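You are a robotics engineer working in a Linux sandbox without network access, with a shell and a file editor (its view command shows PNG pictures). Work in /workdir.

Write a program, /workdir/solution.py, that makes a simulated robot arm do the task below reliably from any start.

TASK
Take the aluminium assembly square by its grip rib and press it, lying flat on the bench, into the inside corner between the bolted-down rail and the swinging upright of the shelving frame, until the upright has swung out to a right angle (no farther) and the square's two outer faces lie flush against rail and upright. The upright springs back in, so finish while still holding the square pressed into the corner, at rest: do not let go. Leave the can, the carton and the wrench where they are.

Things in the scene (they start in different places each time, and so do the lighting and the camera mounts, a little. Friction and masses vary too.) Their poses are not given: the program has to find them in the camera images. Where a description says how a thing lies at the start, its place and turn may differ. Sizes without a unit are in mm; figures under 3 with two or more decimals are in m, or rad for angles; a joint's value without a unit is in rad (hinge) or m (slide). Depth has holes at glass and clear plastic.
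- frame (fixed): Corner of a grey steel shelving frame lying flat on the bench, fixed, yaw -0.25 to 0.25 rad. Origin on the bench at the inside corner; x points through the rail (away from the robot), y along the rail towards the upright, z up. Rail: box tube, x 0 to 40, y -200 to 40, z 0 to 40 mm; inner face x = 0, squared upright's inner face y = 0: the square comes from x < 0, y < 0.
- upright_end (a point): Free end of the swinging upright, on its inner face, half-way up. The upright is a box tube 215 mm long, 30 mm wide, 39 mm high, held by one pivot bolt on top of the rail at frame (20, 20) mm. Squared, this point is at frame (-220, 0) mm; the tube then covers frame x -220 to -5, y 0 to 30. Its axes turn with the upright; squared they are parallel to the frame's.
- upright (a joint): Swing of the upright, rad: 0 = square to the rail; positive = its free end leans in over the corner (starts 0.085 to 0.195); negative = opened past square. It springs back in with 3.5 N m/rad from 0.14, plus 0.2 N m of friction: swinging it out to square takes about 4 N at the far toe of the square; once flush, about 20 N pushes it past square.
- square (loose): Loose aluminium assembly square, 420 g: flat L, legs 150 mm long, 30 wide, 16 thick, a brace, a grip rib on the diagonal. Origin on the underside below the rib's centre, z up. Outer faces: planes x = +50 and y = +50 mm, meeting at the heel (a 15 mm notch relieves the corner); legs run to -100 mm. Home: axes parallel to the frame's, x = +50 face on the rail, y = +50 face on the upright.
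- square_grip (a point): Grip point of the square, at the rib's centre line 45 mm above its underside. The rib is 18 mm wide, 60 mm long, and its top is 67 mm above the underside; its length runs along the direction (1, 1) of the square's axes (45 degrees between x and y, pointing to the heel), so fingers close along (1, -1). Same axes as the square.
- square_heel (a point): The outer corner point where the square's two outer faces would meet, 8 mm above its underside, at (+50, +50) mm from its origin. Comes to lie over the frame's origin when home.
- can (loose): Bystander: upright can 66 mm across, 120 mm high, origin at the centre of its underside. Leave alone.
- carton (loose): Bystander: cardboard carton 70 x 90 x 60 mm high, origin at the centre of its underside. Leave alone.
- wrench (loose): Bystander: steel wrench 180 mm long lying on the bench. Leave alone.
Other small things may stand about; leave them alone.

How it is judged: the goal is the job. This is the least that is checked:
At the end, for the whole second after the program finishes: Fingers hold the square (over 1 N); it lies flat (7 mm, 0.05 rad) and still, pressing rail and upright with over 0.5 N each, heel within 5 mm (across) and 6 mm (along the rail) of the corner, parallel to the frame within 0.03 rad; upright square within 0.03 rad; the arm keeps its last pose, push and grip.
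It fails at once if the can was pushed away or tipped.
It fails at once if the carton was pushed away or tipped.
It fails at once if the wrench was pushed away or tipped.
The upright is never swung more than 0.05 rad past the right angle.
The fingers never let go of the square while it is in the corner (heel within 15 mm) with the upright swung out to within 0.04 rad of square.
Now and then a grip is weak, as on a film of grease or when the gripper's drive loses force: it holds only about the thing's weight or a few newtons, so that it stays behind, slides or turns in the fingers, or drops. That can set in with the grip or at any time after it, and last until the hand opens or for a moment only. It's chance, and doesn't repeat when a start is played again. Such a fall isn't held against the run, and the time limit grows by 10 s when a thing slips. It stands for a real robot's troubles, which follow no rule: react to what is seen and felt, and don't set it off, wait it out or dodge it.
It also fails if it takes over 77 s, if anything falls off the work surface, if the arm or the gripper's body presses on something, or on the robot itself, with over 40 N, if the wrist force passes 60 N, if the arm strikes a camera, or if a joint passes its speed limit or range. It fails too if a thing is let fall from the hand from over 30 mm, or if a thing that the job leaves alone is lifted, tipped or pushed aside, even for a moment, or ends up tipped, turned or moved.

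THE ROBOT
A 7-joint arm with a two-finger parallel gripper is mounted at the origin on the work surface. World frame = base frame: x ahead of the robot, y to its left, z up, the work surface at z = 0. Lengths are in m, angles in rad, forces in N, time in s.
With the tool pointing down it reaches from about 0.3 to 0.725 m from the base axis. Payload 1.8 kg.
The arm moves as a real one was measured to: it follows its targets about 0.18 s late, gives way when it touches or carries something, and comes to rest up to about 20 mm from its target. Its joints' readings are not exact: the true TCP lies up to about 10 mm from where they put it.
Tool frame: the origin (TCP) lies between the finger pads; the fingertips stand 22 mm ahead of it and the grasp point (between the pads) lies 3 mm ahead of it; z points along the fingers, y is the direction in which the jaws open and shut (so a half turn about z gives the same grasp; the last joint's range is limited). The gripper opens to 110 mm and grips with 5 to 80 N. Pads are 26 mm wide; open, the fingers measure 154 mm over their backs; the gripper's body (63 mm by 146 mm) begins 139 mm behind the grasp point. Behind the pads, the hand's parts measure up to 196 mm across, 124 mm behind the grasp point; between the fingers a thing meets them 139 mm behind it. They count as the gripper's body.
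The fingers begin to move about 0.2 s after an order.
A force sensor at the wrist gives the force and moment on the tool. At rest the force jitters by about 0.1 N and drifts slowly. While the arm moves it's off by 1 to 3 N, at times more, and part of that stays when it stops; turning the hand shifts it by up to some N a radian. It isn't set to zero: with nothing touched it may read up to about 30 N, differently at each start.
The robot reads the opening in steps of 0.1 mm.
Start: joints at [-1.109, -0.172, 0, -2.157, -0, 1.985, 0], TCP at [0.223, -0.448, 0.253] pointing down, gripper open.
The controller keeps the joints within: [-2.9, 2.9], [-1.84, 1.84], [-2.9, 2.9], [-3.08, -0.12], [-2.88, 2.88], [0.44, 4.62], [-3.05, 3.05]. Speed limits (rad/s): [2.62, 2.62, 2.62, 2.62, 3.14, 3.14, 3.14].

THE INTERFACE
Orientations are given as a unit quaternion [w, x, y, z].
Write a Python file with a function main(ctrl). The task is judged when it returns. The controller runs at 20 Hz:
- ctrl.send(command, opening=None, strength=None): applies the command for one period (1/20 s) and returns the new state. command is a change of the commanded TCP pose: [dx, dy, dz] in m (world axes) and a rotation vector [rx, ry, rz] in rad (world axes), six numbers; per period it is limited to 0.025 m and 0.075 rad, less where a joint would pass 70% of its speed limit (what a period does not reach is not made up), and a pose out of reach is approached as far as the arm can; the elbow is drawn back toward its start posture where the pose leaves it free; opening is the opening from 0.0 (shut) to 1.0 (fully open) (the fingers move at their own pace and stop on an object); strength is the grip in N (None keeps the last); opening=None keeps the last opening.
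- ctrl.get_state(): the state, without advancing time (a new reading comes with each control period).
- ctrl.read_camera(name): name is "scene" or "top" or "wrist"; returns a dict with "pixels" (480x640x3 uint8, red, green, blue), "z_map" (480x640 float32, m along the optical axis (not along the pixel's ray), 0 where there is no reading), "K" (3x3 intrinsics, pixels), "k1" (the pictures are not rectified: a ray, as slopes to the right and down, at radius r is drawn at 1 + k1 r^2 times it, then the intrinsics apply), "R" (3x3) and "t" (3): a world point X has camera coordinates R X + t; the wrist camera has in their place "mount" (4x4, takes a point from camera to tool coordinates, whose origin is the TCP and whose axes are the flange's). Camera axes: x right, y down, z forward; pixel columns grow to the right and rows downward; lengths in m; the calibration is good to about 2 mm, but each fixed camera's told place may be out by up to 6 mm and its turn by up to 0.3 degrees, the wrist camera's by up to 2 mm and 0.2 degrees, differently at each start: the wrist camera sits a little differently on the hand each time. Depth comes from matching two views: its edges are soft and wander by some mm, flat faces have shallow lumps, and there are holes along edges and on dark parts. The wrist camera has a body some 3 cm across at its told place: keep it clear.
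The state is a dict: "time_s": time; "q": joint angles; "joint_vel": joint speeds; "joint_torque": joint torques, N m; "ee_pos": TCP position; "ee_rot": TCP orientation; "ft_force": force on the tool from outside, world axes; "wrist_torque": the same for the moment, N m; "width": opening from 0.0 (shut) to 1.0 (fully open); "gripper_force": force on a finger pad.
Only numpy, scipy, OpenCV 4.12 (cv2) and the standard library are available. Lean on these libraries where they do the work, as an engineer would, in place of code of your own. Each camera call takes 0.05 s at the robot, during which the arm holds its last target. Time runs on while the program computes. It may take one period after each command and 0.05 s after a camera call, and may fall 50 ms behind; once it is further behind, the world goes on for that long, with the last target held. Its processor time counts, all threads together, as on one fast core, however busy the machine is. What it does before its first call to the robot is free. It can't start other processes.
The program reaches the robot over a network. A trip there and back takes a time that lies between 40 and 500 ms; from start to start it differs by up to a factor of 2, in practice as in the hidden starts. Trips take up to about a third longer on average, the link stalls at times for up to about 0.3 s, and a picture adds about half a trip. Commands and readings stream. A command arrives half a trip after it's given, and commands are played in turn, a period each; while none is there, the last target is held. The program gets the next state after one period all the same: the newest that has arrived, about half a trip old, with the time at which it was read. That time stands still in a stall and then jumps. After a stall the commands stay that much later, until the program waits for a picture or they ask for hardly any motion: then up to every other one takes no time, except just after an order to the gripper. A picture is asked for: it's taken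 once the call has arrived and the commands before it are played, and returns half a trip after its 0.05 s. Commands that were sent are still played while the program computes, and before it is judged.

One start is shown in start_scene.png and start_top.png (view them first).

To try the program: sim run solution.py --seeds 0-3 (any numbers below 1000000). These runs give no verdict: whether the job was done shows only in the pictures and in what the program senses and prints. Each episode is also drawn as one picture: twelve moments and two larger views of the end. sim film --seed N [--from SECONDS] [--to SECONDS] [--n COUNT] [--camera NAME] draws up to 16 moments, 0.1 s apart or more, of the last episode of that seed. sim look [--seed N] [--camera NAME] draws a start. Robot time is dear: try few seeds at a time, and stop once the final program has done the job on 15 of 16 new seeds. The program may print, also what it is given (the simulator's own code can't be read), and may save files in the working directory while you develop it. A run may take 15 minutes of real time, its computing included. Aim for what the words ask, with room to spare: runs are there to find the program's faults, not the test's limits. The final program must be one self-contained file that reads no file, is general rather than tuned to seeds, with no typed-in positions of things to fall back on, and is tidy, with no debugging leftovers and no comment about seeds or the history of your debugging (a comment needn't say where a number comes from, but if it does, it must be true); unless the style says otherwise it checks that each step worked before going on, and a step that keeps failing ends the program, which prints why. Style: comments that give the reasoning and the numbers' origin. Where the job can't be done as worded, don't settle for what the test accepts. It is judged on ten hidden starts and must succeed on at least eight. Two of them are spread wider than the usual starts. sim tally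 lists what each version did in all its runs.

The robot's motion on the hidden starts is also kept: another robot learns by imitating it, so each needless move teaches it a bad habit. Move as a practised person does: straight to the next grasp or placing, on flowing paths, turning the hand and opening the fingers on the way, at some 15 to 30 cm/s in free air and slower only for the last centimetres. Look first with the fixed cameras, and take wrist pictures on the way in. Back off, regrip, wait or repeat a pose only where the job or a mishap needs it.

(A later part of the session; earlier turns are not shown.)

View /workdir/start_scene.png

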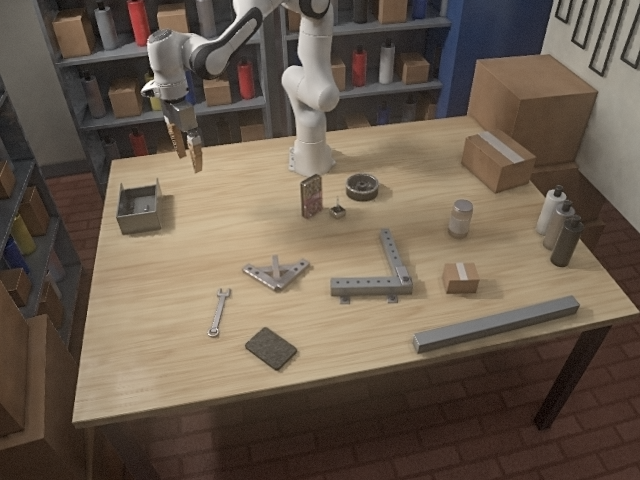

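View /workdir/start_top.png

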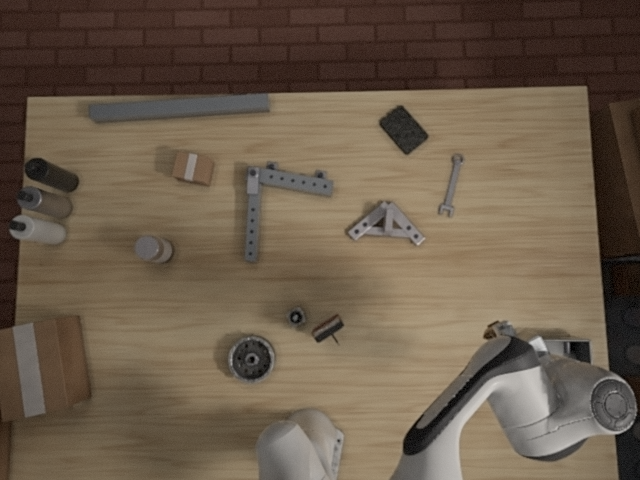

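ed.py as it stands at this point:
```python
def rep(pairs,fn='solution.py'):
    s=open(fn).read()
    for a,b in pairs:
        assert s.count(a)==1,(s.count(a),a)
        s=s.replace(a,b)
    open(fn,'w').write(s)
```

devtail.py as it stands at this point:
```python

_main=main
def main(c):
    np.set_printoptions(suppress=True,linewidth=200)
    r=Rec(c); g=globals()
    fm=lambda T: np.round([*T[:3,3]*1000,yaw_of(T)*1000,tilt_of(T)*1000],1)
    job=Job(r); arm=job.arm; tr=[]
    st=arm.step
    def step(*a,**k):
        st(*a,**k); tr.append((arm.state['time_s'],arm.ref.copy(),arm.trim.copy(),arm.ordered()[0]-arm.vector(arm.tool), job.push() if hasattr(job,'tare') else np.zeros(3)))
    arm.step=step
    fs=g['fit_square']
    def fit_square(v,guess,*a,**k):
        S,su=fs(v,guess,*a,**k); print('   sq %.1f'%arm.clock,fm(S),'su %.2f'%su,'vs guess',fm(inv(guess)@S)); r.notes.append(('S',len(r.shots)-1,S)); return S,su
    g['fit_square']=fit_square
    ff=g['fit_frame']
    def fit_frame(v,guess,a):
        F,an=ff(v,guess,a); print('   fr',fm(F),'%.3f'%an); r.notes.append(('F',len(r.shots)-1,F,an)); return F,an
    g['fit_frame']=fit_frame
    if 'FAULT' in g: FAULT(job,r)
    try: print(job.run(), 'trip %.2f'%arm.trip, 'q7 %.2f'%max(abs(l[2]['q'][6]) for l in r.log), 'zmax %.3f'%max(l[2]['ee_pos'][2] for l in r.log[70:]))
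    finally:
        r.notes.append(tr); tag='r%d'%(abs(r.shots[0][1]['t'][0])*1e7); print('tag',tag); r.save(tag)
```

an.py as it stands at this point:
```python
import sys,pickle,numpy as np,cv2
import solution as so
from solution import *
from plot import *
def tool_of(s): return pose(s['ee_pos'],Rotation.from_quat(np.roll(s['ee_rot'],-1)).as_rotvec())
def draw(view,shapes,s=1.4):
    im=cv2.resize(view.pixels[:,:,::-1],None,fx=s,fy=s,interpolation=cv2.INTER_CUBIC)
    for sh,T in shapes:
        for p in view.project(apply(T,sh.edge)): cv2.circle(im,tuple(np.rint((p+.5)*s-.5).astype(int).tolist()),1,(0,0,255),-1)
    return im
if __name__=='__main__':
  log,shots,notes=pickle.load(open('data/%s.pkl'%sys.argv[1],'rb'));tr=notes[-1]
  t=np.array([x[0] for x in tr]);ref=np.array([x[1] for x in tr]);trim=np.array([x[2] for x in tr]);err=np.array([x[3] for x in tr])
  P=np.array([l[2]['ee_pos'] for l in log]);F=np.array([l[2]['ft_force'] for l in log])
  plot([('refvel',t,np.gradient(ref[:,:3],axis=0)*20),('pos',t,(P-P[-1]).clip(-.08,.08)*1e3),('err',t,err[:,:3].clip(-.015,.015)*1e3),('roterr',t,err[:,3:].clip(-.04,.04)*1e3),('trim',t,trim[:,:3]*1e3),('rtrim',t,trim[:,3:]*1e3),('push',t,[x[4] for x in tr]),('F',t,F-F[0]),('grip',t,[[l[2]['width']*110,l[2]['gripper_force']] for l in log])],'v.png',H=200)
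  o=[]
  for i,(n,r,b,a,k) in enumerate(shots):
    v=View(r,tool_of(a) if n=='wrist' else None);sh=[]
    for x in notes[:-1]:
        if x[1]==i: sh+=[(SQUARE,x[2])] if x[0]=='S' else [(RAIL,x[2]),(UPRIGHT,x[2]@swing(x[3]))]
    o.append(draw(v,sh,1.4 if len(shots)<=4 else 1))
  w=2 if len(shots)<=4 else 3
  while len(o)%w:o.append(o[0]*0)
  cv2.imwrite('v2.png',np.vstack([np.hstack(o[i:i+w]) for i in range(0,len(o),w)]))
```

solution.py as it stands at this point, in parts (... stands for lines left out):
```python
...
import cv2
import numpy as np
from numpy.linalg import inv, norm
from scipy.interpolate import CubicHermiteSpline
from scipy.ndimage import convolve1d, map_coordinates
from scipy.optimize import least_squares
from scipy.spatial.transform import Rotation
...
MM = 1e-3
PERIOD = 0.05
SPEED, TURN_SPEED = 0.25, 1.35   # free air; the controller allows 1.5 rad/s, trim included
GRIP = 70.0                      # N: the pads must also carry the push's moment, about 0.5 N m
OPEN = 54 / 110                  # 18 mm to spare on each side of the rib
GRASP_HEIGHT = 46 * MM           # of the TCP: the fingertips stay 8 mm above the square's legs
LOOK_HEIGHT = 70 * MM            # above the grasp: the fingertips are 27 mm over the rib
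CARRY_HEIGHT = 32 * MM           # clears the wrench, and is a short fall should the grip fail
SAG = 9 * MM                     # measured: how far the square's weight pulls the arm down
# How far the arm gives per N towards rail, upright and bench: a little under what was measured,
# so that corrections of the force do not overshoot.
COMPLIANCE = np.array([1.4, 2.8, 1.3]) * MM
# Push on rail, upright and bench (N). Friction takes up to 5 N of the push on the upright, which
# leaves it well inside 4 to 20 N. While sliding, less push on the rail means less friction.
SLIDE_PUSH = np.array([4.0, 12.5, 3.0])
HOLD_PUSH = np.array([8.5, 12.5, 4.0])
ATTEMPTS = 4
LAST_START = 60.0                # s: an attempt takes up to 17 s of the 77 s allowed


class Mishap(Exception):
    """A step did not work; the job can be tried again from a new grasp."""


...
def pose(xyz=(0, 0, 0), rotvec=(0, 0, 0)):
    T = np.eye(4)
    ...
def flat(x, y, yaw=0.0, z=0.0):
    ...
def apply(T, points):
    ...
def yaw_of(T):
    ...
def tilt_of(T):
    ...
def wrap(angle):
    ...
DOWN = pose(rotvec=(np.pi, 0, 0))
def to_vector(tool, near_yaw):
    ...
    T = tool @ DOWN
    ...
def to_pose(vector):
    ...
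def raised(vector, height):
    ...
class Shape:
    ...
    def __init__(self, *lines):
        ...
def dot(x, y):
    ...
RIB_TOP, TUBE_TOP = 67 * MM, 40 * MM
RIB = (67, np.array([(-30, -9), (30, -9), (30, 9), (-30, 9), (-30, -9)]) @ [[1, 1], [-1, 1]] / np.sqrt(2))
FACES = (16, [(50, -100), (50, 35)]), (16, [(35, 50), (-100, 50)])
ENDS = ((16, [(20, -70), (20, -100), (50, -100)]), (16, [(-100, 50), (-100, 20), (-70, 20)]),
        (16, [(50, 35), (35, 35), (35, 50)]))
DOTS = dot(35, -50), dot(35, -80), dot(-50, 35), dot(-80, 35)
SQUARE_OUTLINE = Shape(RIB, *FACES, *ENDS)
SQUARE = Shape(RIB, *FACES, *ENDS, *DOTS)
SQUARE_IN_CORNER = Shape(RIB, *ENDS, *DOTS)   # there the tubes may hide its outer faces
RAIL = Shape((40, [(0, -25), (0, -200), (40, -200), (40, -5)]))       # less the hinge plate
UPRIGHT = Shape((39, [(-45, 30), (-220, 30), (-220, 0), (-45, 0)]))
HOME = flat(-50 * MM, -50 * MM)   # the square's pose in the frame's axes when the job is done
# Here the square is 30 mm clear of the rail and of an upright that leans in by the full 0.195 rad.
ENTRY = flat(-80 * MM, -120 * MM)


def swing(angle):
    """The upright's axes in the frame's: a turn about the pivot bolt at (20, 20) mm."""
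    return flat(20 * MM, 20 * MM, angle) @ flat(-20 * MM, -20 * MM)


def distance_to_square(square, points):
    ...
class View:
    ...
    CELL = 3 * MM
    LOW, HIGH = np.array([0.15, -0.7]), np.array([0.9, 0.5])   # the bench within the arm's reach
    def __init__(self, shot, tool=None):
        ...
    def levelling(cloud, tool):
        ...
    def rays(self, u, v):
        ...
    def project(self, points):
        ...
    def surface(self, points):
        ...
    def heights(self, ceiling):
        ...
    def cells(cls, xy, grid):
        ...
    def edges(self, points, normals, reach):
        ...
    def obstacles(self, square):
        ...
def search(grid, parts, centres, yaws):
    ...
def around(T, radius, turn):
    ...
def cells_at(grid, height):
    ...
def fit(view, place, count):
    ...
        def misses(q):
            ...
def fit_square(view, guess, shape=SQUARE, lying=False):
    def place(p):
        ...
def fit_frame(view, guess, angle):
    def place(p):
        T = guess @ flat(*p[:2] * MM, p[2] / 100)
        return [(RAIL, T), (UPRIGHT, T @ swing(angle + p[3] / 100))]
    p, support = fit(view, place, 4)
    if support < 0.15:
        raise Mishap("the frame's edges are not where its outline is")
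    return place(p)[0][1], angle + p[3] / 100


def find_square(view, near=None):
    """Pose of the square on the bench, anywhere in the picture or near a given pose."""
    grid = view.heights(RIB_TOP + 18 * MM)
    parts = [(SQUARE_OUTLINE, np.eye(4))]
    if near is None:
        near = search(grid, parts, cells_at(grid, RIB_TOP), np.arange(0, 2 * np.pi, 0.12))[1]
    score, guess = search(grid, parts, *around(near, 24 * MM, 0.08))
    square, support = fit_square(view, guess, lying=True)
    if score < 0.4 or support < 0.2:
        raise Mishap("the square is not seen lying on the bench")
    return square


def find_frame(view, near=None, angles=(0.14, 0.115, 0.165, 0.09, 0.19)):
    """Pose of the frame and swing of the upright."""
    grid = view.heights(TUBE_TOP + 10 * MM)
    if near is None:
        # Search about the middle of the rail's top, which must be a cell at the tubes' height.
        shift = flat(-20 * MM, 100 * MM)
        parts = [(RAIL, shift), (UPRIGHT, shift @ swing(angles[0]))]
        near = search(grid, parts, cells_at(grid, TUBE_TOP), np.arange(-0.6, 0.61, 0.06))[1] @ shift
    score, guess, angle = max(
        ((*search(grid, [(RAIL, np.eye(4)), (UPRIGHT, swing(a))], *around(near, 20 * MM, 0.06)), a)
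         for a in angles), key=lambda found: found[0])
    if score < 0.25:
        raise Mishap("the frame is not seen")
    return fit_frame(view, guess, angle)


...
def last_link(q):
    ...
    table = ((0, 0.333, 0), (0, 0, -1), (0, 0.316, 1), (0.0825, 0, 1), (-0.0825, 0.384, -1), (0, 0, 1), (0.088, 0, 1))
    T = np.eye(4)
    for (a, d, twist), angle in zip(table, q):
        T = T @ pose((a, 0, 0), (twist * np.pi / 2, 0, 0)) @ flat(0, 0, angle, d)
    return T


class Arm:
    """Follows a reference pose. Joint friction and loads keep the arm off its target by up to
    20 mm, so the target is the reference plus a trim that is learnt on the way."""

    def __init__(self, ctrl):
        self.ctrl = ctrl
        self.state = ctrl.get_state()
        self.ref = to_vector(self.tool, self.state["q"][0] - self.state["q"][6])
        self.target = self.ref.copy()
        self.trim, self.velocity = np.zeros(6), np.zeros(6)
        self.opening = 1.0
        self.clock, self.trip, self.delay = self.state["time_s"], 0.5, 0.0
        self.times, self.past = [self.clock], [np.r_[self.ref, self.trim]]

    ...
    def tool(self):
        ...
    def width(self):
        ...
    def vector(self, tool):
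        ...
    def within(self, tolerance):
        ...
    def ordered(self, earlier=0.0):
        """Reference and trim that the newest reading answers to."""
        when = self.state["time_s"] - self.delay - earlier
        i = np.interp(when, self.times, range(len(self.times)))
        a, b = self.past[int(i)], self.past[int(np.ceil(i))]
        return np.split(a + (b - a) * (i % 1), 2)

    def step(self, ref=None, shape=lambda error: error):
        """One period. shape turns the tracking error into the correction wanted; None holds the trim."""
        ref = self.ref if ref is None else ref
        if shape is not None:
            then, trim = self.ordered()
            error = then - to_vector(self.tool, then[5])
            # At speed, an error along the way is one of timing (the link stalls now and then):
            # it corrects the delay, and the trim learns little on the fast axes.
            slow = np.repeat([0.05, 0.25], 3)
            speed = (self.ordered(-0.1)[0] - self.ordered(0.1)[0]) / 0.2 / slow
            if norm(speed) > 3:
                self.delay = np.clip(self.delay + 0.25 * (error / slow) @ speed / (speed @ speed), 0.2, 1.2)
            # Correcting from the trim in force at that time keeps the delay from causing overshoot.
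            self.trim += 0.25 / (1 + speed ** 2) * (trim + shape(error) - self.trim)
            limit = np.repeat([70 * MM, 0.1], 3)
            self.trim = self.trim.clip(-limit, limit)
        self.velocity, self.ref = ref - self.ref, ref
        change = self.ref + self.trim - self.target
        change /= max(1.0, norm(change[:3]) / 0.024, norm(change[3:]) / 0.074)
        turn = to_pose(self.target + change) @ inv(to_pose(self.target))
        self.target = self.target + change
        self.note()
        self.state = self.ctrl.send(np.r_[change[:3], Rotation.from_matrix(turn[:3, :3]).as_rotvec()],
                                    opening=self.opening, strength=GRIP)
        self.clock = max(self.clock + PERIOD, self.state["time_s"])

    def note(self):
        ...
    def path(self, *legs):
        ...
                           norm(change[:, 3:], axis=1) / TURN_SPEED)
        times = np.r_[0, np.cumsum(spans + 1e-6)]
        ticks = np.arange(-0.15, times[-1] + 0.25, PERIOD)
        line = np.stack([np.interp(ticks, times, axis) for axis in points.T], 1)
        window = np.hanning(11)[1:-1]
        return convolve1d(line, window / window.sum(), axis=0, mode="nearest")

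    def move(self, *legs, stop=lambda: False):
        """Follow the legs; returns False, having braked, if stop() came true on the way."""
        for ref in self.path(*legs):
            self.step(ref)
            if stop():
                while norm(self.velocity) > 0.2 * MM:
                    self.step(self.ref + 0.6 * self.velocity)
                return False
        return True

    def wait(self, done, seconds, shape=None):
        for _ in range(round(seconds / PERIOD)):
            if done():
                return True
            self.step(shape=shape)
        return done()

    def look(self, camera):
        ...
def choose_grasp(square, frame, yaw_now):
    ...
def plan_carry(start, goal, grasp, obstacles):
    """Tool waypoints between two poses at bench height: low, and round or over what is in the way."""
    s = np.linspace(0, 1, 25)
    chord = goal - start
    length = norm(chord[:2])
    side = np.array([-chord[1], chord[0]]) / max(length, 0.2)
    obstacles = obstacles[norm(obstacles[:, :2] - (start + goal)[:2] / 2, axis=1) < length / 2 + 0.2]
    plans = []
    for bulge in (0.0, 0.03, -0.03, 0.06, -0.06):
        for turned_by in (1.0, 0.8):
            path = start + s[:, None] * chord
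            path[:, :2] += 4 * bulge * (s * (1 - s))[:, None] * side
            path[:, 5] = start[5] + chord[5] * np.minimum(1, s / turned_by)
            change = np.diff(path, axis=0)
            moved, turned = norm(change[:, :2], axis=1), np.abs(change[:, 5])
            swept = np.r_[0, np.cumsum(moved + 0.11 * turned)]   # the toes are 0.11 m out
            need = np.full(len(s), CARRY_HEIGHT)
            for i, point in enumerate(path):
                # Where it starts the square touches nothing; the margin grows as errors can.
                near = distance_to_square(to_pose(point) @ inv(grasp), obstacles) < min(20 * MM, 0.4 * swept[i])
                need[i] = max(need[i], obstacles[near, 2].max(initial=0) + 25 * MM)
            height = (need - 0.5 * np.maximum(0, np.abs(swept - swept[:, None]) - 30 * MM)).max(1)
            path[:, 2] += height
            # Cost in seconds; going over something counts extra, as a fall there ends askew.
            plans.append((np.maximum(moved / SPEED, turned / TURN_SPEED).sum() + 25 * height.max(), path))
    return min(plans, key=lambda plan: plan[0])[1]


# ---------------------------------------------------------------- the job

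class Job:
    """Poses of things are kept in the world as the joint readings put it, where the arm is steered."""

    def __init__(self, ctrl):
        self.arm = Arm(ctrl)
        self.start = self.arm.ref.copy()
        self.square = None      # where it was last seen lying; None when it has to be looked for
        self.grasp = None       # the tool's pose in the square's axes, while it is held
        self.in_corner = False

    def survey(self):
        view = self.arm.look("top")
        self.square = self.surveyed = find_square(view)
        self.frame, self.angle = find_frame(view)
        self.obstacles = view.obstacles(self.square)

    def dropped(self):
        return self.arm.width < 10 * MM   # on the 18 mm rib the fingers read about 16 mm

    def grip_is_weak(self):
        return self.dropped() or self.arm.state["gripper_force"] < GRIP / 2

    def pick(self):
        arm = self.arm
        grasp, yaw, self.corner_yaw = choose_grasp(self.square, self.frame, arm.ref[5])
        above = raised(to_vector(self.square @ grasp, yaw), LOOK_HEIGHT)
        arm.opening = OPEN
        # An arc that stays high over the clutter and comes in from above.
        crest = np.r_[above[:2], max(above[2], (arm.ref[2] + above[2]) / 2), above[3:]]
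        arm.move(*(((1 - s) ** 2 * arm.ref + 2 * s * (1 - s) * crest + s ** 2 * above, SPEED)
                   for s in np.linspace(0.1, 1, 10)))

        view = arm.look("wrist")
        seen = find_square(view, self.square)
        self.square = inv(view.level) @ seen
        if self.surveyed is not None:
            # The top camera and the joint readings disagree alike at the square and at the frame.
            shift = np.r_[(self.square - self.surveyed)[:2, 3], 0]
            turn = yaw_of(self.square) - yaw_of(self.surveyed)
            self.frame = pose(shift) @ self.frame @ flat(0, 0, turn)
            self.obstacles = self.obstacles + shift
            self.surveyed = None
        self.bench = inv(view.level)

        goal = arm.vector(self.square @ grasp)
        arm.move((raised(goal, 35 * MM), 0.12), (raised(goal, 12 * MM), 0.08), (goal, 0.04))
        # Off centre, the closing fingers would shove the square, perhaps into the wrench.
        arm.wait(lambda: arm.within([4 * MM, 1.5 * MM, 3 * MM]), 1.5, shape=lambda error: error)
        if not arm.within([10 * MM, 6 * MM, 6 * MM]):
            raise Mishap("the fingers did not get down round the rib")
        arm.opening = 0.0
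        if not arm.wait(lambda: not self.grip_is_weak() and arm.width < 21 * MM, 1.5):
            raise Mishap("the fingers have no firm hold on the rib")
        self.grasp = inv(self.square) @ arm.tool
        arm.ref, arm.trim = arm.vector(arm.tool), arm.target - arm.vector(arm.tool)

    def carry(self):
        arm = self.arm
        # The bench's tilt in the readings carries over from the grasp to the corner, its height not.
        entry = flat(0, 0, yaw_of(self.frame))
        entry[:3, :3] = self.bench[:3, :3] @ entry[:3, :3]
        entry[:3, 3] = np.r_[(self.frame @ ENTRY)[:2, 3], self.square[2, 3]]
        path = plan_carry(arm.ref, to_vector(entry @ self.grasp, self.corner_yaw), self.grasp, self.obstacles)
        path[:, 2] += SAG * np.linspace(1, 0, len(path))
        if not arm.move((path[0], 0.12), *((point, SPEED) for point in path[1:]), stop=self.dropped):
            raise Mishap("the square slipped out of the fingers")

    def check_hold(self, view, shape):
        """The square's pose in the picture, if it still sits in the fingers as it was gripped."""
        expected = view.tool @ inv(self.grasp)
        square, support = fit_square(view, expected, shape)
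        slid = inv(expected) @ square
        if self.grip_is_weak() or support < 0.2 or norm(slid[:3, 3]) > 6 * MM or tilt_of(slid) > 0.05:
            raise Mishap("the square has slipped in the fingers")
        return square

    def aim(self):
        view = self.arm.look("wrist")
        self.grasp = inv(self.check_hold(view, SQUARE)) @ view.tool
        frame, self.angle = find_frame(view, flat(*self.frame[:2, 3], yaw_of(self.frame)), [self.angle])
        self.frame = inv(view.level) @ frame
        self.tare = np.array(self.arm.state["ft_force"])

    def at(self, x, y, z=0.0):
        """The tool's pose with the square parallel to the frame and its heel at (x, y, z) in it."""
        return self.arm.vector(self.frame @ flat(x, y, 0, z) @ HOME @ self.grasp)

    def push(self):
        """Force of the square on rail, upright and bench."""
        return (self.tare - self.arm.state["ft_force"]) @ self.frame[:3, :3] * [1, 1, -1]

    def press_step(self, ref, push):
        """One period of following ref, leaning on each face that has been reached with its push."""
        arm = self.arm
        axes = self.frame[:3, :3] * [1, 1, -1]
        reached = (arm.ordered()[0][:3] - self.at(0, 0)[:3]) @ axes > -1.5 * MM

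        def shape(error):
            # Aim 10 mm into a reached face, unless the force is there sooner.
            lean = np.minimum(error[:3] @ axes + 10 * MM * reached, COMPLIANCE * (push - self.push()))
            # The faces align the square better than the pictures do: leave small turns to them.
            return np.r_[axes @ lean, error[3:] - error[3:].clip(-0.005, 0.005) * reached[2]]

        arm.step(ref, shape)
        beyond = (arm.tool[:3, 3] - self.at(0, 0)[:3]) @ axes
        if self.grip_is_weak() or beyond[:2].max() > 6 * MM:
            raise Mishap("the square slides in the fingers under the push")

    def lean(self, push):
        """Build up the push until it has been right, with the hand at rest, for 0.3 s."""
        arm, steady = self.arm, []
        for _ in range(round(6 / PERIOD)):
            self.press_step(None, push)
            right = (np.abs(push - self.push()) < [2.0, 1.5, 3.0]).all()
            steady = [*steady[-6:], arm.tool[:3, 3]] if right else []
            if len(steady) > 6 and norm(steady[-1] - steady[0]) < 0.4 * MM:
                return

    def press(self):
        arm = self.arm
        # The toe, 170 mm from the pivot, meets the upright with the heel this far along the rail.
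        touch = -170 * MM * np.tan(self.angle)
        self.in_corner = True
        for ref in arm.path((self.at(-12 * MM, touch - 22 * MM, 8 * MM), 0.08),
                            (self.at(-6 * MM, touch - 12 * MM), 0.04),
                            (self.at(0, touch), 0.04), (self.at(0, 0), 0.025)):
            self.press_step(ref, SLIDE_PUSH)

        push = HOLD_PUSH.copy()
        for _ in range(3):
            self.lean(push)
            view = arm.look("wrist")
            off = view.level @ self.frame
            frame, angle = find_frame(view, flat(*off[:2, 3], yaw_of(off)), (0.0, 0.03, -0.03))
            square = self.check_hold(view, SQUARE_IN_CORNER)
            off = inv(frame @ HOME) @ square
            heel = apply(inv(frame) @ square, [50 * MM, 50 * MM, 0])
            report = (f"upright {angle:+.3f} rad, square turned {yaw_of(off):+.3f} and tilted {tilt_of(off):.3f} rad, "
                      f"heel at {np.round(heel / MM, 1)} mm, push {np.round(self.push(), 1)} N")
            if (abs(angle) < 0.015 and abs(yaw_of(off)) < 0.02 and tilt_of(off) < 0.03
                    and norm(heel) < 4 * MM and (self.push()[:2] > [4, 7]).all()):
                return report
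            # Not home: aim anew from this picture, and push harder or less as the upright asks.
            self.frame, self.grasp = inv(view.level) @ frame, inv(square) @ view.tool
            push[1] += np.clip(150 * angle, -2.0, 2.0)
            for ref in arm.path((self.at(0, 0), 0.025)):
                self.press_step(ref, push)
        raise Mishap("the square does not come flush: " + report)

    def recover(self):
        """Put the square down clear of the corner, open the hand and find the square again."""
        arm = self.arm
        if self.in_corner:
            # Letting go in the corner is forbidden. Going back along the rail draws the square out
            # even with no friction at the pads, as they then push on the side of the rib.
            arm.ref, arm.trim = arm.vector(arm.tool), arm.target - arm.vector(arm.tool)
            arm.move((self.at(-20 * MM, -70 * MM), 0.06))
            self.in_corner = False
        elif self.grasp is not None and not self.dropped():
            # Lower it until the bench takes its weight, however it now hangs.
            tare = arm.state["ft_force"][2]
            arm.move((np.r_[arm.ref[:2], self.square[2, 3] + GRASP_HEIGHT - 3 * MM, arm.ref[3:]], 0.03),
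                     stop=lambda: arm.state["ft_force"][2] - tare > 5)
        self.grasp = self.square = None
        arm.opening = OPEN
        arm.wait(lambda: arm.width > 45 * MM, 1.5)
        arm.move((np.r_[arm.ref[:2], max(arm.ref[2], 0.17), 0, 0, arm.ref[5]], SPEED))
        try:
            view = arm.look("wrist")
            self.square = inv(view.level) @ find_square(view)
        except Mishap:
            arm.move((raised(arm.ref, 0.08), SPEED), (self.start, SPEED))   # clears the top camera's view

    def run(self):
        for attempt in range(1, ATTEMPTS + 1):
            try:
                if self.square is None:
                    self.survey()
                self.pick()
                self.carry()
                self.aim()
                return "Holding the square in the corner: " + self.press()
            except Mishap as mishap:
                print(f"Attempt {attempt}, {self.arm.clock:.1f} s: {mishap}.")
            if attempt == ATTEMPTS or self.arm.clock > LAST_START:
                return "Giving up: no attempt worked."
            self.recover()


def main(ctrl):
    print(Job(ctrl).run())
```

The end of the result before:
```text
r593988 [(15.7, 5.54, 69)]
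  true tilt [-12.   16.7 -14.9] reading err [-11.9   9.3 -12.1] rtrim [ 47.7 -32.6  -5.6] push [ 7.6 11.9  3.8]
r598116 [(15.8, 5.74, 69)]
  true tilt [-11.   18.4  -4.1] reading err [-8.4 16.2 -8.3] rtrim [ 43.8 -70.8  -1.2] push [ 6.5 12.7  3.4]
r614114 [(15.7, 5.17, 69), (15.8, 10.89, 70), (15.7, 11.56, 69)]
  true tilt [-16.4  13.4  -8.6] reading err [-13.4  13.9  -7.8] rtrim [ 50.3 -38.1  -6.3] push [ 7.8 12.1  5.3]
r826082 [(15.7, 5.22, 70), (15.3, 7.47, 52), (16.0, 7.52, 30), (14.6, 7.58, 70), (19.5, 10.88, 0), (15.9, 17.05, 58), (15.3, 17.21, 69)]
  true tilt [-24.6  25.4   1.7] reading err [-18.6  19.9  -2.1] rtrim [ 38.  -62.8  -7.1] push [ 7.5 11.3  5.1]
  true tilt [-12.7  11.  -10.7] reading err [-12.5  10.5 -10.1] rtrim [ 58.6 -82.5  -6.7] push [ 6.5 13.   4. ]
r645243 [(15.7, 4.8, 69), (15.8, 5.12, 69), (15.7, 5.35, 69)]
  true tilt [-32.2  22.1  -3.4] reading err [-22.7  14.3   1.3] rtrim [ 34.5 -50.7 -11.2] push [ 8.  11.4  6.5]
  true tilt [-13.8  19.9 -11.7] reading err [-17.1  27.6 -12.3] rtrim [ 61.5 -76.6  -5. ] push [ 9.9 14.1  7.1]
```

```bash
cd /workdir; python3 - <<'E'
from ed import rep
s=open('solution.py').read()
i=s.index('class Job:');j=s.index('def main(ctrl)')
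job='''class Job:
    """Poses of things are kept in the world as the joint readings put it, where the arm is steered."""

    def __init__(self, ctrl):
        self.arm = Arm(ctrl)
        self.start = self.arm.ref.copy()
        self.frame = None
        self.square = None      # where it lies; None when it is held or has to be looked for
        self.grasp = None       # the tool's pose in the square's axes, while it is held
        self.in_corner = False

    def survey(self):
        view = self.arm.look("top")
        square = find_square(view)
        self.frame, self.angle = find_frame(view)
        self.square = self.surveyed = square
        self.obstacles = view.obstacles(square)

    def dropped(self):
        return self.arm.width < 8 * MM

    def grip_failing(self):
        """The drive has been weak for 0.25 s, or the square has sunk 9 mm in the fingers.

        Nearer their tips the fingers flex more: measured, they read 0.14 mm less per mm.
        """
        return self.arm.slack > 0.25 or self.arm.width < self.held_width - 1.3 * MM

    def pick(self):
        arm, expected = self.arm, self.square
        grasp, yaw, self.corner_yaw = choose_grasp(expected, self.frame, arm.ref[5])
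        above = raised(to_vector(expected @ grasp, yaw), LOOK_HEIGHT)
        arm.opening = OPEN
        if arm.ref[2] < above[2]:
            arm.move((np.r_[arm.ref[:2], above[2], arm.ref[3:]], SPEED), (above, SPEED))
        else:   # an arc that stays high over the clutter and comes in from above
            crest = raised(above, (arm.ref[2] - above[2]) / 2)
            arm.move(*(((1 - s) ** 2 * arm.ref + 2 * s * (1 - s) * crest + s ** 2 * above, SPEED)
                       for s in np.linspace(0.1, 1, 10)))

        self.square, self.lost_at = None, above[:2]
        view = arm.look("wrist")
        self.square = inv(view.level) @ find_square(view, expected)
        if self.surveyed is not None:
            # The top camera and the joint readings disagree much alike all over the bench.
            shift = np.r_[(self.square - self.surveyed)[:2, 3], 0]
            self.frame, self.obstacles, self.surveyed = pose(shift) @ self.frame, self.obstacles + shift, None
        goal = arm.vector(self.square @ grasp)
        if norm((goal - arm.ref)[:2]) > 45 * MM or abs(goal[5] - arm.ref[5]) > 0.3:
            raise Mishap("the square is not where it was expected")

        arm.move((raised(goal, 45 * MM), 0.12), (raised(goal, 12 * MM), 0.1), (goal, 0.04))
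        # Off centre, the closing fingers would shove the square, perhaps into the wrench.
        arm.wait(lambda: arm.within([4 * MM, 1.5 * MM, 3 * MM]), 1.5, track)
        if not arm.within([10 * MM, 6 * MM, 6 * MM]):
            raise Mishap("the fingers did not get down round the rib")
        arm.opening = 0.0
        if not arm.wait(lambda: arm.state["gripper_force"] > 0.9 * GRIP and 12 * MM < arm.width < 21 * MM, 1.5):
            raise Mishap("the fingers have no firm hold on the rib")
        self.held_width, self.grasp = arm.width, inv(self.square) @ arm.tool
        self.picked = arm.ref = arm.vector(arm.tool)
        arm.trim = arm.target - arm.ref

    def carry(self):
        arm = self.arm
        # Turning about the square's own axis keeps it level, whatever tilt the readings show.
        entry = self.square @ flat(0, 0, yaw_of(self.frame) - yaw_of(self.square))
        # There it is 32 mm clear of the rail, and its toe 30 mm clear of the leaning upright.
        heel = flat(-32 * MM, -30 * MM - 202 * MM * np.tan(self.angle))
        entry[:2, 3] = (self.frame @ heel @ HOME)[:2, 3]
        path = plan_carry(arm.ref, to_vector(entry @ self.grasp, self.corner_yaw), self.grasp, self.obstacles)
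        path[:, 2] += SAG * np.linspace(1, 0, len(path))
        self.square = None

        def must_stop():
            """With a failing grip, stop where the square can be put down."""
            self.lost_at = arm.tool[:2, 3]
            return self.dropped() or self.grip_failing() and (
                norm(self.lost_at - self.picked[:2]) < 20 * MM
                or (distance_to_square(to_pose(arm.ref) @ inv(self.grasp), self.obstacles) > 35 * MM).all())

        if not arm.move((path[0], 0.11), *((point, SPEED) for point in path[1:]), stop=must_stop):
            raise Mishap("the square slips in the fingers")

    def check_hold(self, view, shape):
        """The square's pose in the picture, if it still sits well in the fingers."""
        expected = view.tool @ inv(self.grasp)
        square, support = fit_square(view, expected, shape)
        slid = inv(expected) @ square
        if self.grip_failing() or support < 0.2 or norm(slid[:3, 3]) > 12 * MM or tilt_of(slid) > 0.06:
            raise Mishap("the square has slipped in the fingers")
        return square

    def aim(self):
        """Measure square and frame in one picture, and zero the force sensor with nothing touched."""
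        view = self.arm.look("wrist")
        self.grasp = inv(self.check_hold(view, SQUARE)) @ view.tool
        frame, self.angle = find_frame(view, self.frame, [self.angle])
        self.frame = inv(view.level) @ frame
        self.tare = np.array(self.arm.state["ft_force"])
        self.free_trim, self.held_width = self.arm.trim.copy(), self.arm.width

    def at(self, x, y, z=0.0):
        """The tool's pose with the square parallel to the frame and its heel at (x, y, z) in it."""
        return self.arm.vector(self.frame @ flat(x, y, 0, z) @ HOME @ self.grasp)

    @property
    def axes(self):
        """Columns that point into the rail, the upright and the bench."""
        return self.frame[:3, :3] * [1, 1, -1]

    def push(self):
        return (self.tare - self.arm.state["ft_force"]) @ self.axes

    def press_step(self, ref, push):
        """One period of following ref, leaning on each face that has been reached with its push."""
        arm, axes, home = self.arm, self.axes, self.at(0, 0)[:3]
        reached = (arm.ordered()[0][:3] - home) @ axes > -1.5 * MM
        beyond = (arm.tool[:3, 3] - home) @ axes
        # Flexing under the push reads as up to 5 mm; farther than that, the pads slide on the rib.
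        if self.grip_failing() or beyond[:2].max() > 8 * MM:
            raise Mishap("the square slides in the fingers under the push")
        felt = self.push()
        if beyond[1] < -2 * MM and felt[1] < push[1] - 2:
            push = np.r_[SLIDING_PUSH, push[1:]]

        def correction(error):
            # Aim 12 mm into a reached face, unless the push is there sooner.
            lean = np.minimum(error[:3] @ axes + 12 * MM * reached, COMPLIANCE * (push - felt))
            # The push tips the hand and lifts the square's toes: tip it back for the push to come.
            coming = axes @ (reached * lean / COMPLIANCE * [1, 1, 0])
            return np.r_[axes @ lean, error[3:] + TIPPING * np.cross(coming, [0, 0, 1])]

        arm.step(ref, correction)

    def lean(self, push):
        """Build up the push until it has been right, with the hand level and at rest, for 0.25 s."""
        arm, steady = self.arm, []
        for _ in range(round(5 / PERIOD)):
            self.press_step(None, push)
            right = ((np.abs(push - self.push()) < [2.0, 1.5, 3.0]).all()
                     and norm((arm.ref - arm.vector(arm.tool))[3:]) < 0.014)
            steady = [*steady[-5:], arm.tool[:3, 3]] if right else []
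            if len(steady) > 5 and norm(steady[-1] - steady[0]) < 0.4 * MM:
                return

    def press(self):
        """Set the square down, bring it to the rail, slide it home along that, and check the result."""
        arm, push = self.arm, PUSH.copy()
        # The toe, 170 mm from the pivot, meets the upright with the heel this far along the rail.
        touch = -170 * MM * np.tan(self.angle)
        self.in_corner = True
        for ref in arm.path((self.at(-16 * MM, touch - 20 * MM, 8 * MM), 0.08),
                            (self.at(-8 * MM, touch - 12 * MM), 0.04),
                            (self.at(0, touch - 3 * MM), 0.04), (self.at(0, 0), 0.03)):
            self.press_step(ref, push)

        for _ in range(3):
            self.lean(push)
            view = arm.look("wrist")
            frame, angle = find_frame(view, self.frame, (0.0, 0.03, -0.03))
            square = self.check_hold(view, SQUARE_IN_CORNER)
            off = inv(frame) @ square
            heel = apply(off, [50 * MM, 50 * MM, 0])
            report = (f"upright {angle:+.3f} rad, square turned {yaw_of(off):+.3f} and tilted {tilt_of(off):.3f} rad, "
                      f"heel at {np.round(heel / MM, 1)} mm, push {np.round(self.push(), 1)} N")
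            # About half of what the job allows, which leaves the rest for the picture's error.
            if (abs(angle) < 0.015 and abs(yaw_of(off)) < 0.018 and tilt_of(off) < 0.03
                    and norm(heel) < 3.5 * MM and (self.push()[:2] > 0.6 * push[:2]).all()):
                return report
            # Not home: aim anew from this picture, and push harder or less as the upright asks.
            self.frame, self.grasp = inv(view.level) @ frame, inv(square) @ view.tool
            push[1] += np.clip(150 * angle, -2.0, 2.0)
            for ref in arm.path((self.at(0, 0), 0.03)):
                self.press_step(ref, push)
        raise Mishap("the square does not come flush: " + report)

    def withdraw(self):
        """Draw the square out until the upright has sprung back: only then may the hand open.

        Going along the rail works even with no friction at the pads, as they then push on the
        side of the rib.
        """
        arm = self.arm
        arm.ref, arm.trim = arm.target - self.free_trim, self.free_trim.copy()
        for back in (70 * MM, 100 * MM):
            arm.move((self.at(-25 * MM, -back), 0.12), correction=None)
            self.lost_at = arm.ref[:2]
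            if self.dropped():
                break
            try:
                self.angle = find_frame(arm.look("wrist"), self.frame, (0.09, 0.0, 0.045, 0.14))[1]
            except Mishap:
                continue
            if self.angle > 0.055:
                break
        else:
            raise Mishap("the square does not come out of the corner")
        self.in_corner = False

    def set_down(self):
        """Lower the square until the bench takes its weight; if barely moved, back where it lay."""
        arm = self.arm
        spot = self.picked if norm((arm.ref - self.picked)[:2]) < 0.08 else arm.ref
        arm.move((np.r_[spot[:2], arm.ref[2], spot[3:]], 0.15), stop=self.dropped)
        tare = arm.state["ft_force"][2]
        arm.move((np.r_[arm.ref[:2], self.picked[2] - 3 * MM, arm.ref[3:]], 0.04),
                 stop=lambda: self.dropped() or arm.state["ft_force"][2] - tare > 6)
        self.lost_at = arm.ref[:2]

    def recover(self):
        """Leave the square on the bench clear of the corner, open the hand and find the square again."""
        arm = self.arm
        if self.in_corner:
            self.withdraw()
        elif self.grasp is not None and not self.dropped():
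            self.set_down()
        if self.grasp is not None and not self.dropped():
            held = arm.tool @ inv(self.grasp)
            self.square = flat(*held[:2, 3], yaw_of(held))
        self.grasp, arm.opening = None, OPEN
        if not arm.wait(lambda: arm.width > 45 * MM, 1.5):
            raise Mishap("the hand does not open")
        if self.square is None and self.frame is not None:
            over = np.r_[self.lost_at, 0.19, 0, 0, arm.ref[5]]
            arm.move((np.r_[arm.ref[:2], max(arm.ref[2], 0.13), arm.ref[3:]], SPEED), (over, SPEED))
            try:
                view = arm.look("wrist")
                self.square = inv(view.level) @ find_square(view)
            except Mishap:
                arm.move((raised(over, 0.06), SPEED), (self.start, SPEED))   # clears the top camera's view

    def run(self):
        for attempt in range(1, ATTEMPTS + 1):
            try:
                if self.square is None:
                    self.survey()
                self.pick()
                self.carry()
                self.aim()
                return "Holding the square in the corner: " + self.press()
            except Mishap as mishap:
                print(f"Attempt {attempt}, {self.arm.clock:.1f} s: {mishap}.")
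            if attempt == ATTEMPTS or self.arm.clock > LAST_START:
                break
            try:
                self.recover()
            except Mishap as mishap:
                return f"Giving up: {mishap}."
        return "Giving up: no attempt worked."


'''
open('solution.py','w').write(s[:i]+job+s[j:])
a=s[s.index('# Push on rail, upright'):s.index('ATTEMPTS = 4')]
rep([
(a,'''TIPPING = 0.004                  # rad per N: measured tilt of the hand under a sideways push
# Push on rail, upright and bench (N). Friction takes about 3 N of the push on the upright, which
# leaves it well inside 4 to 20 N.
PUSH = np.array([9.0, 12.5, 4.0])
SLIDING_PUSH = 4.0               # N on the rail while the square slides along it: less friction
'''),
("LAST_START = 60.0                # s: an attempt takes up to 17 s of the 77 s allowed","LAST_START = 60.0                # s: a recovery and a new attempt take about 17 s of the 77 s"),
("CARRY_HEIGHT = 32 * MM           # clears the wrench, and is a short fall should the grip fail",
 "LIFT_HEIGHT = 44 * MM            # takes the fingertips off the rib, should the square stay behind\nCARRY_HEIGHT = 30 * MM           # clears the wrench, and is a short fall should the grip fail"),
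("""# Here the square is 30 mm clear of the rail and of an upright that leans in by the full 0.195 rad.
ENTRY = flat(-80 * MM, -120 * MM)
""",""),
("need = np.full(len(s), CARRY_HEIGHT)","need = np.linspace(LIFT_HEIGHT, CARRY_HEIGHT, len(s))"),
("min(20 * MM, 0.4","min(18 * MM, 0.4"),
("25 * height.max(), path","40 * height.mean(), path"),
('''    if near is None:
        near = search(grid, parts, cells_at(grid, RIB_TOP), np.arange(0, 2 * np.pi, 0.12))[1]
    score, guess = search(grid, parts, *around(near, 24 * MM, 0.08))
''','''    score, guess = (0.0, None) if near is None else search(grid, parts, *around(near, 24 * MM, 0.08))
    if score < 0.6:
        near = search(grid, parts, cells_at(grid, RIB_TOP), np.arange(0, 2 * np.pi, 0.12))[1]
        score, guess = max((score, guess), search(grid, parts, *around(near, 10 * MM, 0.08)),
                           key=lambda found: found[0])
    if score < 0.35:
        raise Mishap("the square is not seen lying on the bench")
'''),
('''    if score < 0.4 or support < 0.2:
        raise Mishap("the square is not seen lying on the bench")
''','''    if support < 0.2:
        raise Mishap("the square's edges are not where its outline is")
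'''),
("anywhere in the picture or near a given pose","near the given pose or else anywhere in the picture"),
("*around(near, 20 * MM, 0.06)), a)","*around(near, 20 * MM, 0.08)), a)"),
("if support < 0.15:","if support < 0.08:"),("if score < 0.25:","if score < 0.15:"),
("class Arm:\n",'''def track(error):
    """The correction for free air: the whole error."""
    return error


class Arm:
'''),
('''shape=lambda error: error):
        """One period. shape turns the tracking error into the correction wanted; None holds the trim."""''','''correction=track):
        """One period. correction(tracking error) is how far to shift the trim; None holds it."""'''),
("if shape is not None:","if correction is not None:"),("trim + shape(error)","trim + correction(error)"),
("*legs, stop=lambda: False)","*legs, stop=lambda: False, correction=track)"),("            self.step(ref)\n","            self.step(ref, correction)\n"),
("seconds, shape=None","seconds, correction=None"),("self.step(shape=shape)","self.step(None, correction)"),
("        self.opening = 1.0\n","        self.opening = 1.0\n        self.slack = 0.0   # how long the pads have pressed with less than half the grip\n"),
('''        self.clock = max(self.clock + PERIOD, self.state["time_s"])
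''','''        self.clock = max(self.clock + PERIOD, self.state["time_s"])
        self.slack = self.slack + PERIOD if self.state["gripper_force"] < GRIP / 2 else 0.0
'''),
("np.repeat([70 * MM, 0.1], 3)","np.repeat([70 * MM, 0.12], 3)"),
])
rep([("    ff=g['fit_frame']","""    f0=g['fit']
    def fit(v,pl,c):
        p,su=f0(v,pl,c)
        if c==4: print('   frame support %.2f'%su,end='')
        return p,su
    g['fit']=fit
    lk=arm.look
    def look(n):
        v=lk(n); r.shots[-1][1]['tool']=None if v.tool is None else inv(v.level)@v.tool; return v
    arm.look=look
    ff=g['fit_frame']""")],'devtail.py')
rep([("tool_of(a) if n=='wrist' else None","r['tool']")],'an.py')
E
cat solution.py rec.py devtail.py > dev.py; sim run dev.py --seeds 7-10
```

```text
seed 7: ran (14.99 s, 0.4 s of it while the program computed)
  peaks (forces smoothed over 0.04 s; joint_speed as a share of its limit): {'wrist_N': 14.87, 'joint_speed': 0.48}
  printed:
       sq 0.3 [ 470.3 -304.5    0.  1417.8    0. ] su 0.76 vs guess [ 2.8  4.3  0.  17.8  0. ]
       frame support 0.83   fr [ 651.3  165.     0.  -142.6    0. ] 0.133
       sq 2.9 [ 474.2 -310.3    0.  1438.9    0. ] su 0.88 vs guess [ 0.2  0.1  0.  21.1  0. ]
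       sq 7.9 [ 548.    67.6   33.7 -124.5    7.8] su 0.58 vs guess [ 2.1  0.2 -2.   3.7  6.5]
       frame support 0.27   fr [ 657.8  166.3    0.  -111.     0. ] 0.120
       frame support 0.45   fr [ 660.7  166.3    0.  -112.5    0. ] 0.002
       sq 13.5 [ 604.9  121.6    0.4 -116.6   17. ] su 0.65 vs guess [-0.5 -0.4 -0.  -1.1 14.9]
    Holding the square in the corner: upright +0.002 rad, square turned -0.004 and tilted 0.017 rad, heel at [-0.3 -1.  -0.8] mm, push [ 7.6 12.2  5. ] N trip 0.21 q7 2.72 zmax 0.096
    tag r645243
seed 8: ran (15.78 s, 0.38 s of it while the program computed)
  peaks (forces smoothed over 0.04 s; joint_speed as a share of its limit): {'wrist_N': 16.07, 'joint_speed': 0.5}
  printed:
       sq 0.3 [ 423.2 -320.6    0.    38.3    0. ] su 0.72 vs guess [ 1.2 -0.6  0.  -1.7  0. ]
       frame support 0.46   fr [616.6 202.1   0.  141.8   0. ] 0.186
       sq 2.8 [ 425.9 -325.     0.    56.6    0. ] su 0.81 vs guess [-1.2  1.6  0.  18.3  0. ]
       sq 7.8 [548.6  71.7  30.5 135.4  12. ] su 0.63 vs guess [ 1.6 -1.8  1.4 -1.7  8.2]
       frame support 0.28   fr [619.4 201.8   0.  164.8   0. ] 0.180
       frame support 0.31   fr [622.3 206.    0.  160.3   0. ] 0.014
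       sq 14.3 [580.9 146.3   1.  163.5   4.2] su 0.70 vs guess [-0.  -0.2  0.2  1.7  2.2]
    Holding the square in the corner: upright +0.014 rad, square turned +0.003 and tilted 0.004 rad, heel at [-0.6 -2.2  1. ] mm, push [ 8.3 12.3  4.2] N trip 0.19 q7 2.51 zmax 0.094
    tag r932127
seed 9: ran (21.72 s, 0.67 s of it while the program computed)
  peaks (forces smoothed over 0.04 s; joint_speed as a share of its limit): {'wrist_N': 14.82, 'joint_speed': 0.54}
  printed:
       sq 0.4 [ 548.8 -245.5    0.  1959.     0. ] su 0.78 vs guess [  1.7   2.8   0.  -21.    0. ]
       frame support 0.76   fr [671.3 165.6   0.  113.    0. ] 0.191
       sq 3.5 [ 548.6 -258.3    0.  1985.2    0. ] su 0.85 vs guess [-2.5  1.2  0.  26.1  0. ]
       sq 8.7 [591.7  27.   33.9 147.3   3.7] su 0.61 vs guess [ 0.3  3.8 -2.8  0.6 12.3]
       frame support 0.24   fr [667.9 160.7   0.  149.9   0. ] 0.166
       frame support 0.52   fr [669.1 163.5   0.  163.6   0. ] -0.016
       sq 15.6 [628.  106.8   0.8 150.2   6.2] su 0.68 vs guess [-0.2 -0.2 -0.   6.7  3.5]
       frame support 0.51   fr [669.1 163.4   0.  164.4   0. ] -0.017
       sq 18.3 [627.9 106.7   0.9 150.    5.2] su 0.70 vs guess [-0.1 -0.   0.  -3.9  2.1]
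       frame support 0.49   fr [669.2 163.3   0.  163.6   0. ] -0.012
       sq 20.1 [628.4 106.2   0.8 163.2   8.8] su 0.70 vs guess [-0.  -0.   0.   0.1  6.3]
    Holding the square in the corner: upright -0.012 rad, square turned -0.000 and tilted 0.009 rad, heel at [0.4 0.3 0.5] mm, push [8.8 8.9 3.7] N trip 0.27 q7 2.41 zmax 0.095
    tag r509164
seed 10: ran (32.32 s, 0.6 s of it while the program computed)
  peaks (forces smoothed over 0.04 s; joint_speed as a share of its limit): {'wrist_N': 15.26, 'joint_speed': 0.45}
  printed:
       sq 0.4 [ 373.3 -316.7    0.   410.2    0. ] su 0.79 vs guess [-1.9  2.3  0.  -9.8  0. ]
       frame support 0.74   fr [ 637.9  126.7    0.  -190.8    0. ] 0.153
       sq 2.8 [ 379.2 -324.6    0.   433.5    0. ] su 0.83 vs guess [-1.9  1.   0.  23.3  0. ]
       sq 8.5 [ 535.    22.3   33.  -198.1   13.1] su 0.58 vs guess [ 1.8 -1.3 -3.1 -1.8  3. ]
       frame support 0.27   fr [ 640.5  119.4    0.  -157.2    0. ] 0.147
    Attempt 1, 15.9 s: the square slides in the fingers under the push.
       frame support 0.18   fr [ 652.5  126.1    0.  -206.4    0. ] 0.149
       sq 20.5 [ 545.2   11.3    0.  -181.9    0. ] su 0.85 vs guess [ 0.2  2.8  0.  42.1  0. ]
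       sq 24.6 [ 548.8   21.3   31.5 -166.3   13.2] su 0.58 vs guess [ 1.4  0.2  3.4 -1.9  4.3]
       frame support 0.28   fr [ 642.7  123.6    0.  -158.4    0. ] 0.102
       frame support 0.39   fr [ 645.   126.     0.  -156.4    0. ] -0.003
       sq 30.7 [ 587.8   84.8    0.1 -157.8    2.9] su 0.69 vs guess [-0.2 -0.2  0.1  4.9  3.6]
    Holding the square in the corner: upright -0.003 rad, square turned -0.001 and tilted 0.003 rad, heel at [-0.1  0.3  0. ] mm, push [ 8.9 12.5  6.1] N trip 0.32 q7 2.71 zmax 0.120
    tag r888670
seed 7 drawn, picture: /workdir/pics/film_20_7.png
seed 8 drawn, picture: /workdir/pics/film_20_8.png
seed 9 drawn, picture: /workdir/pics/film_20_9.png
seed 10 drawn, picture: /workdir/pics/film_20_10.png
4 run
```

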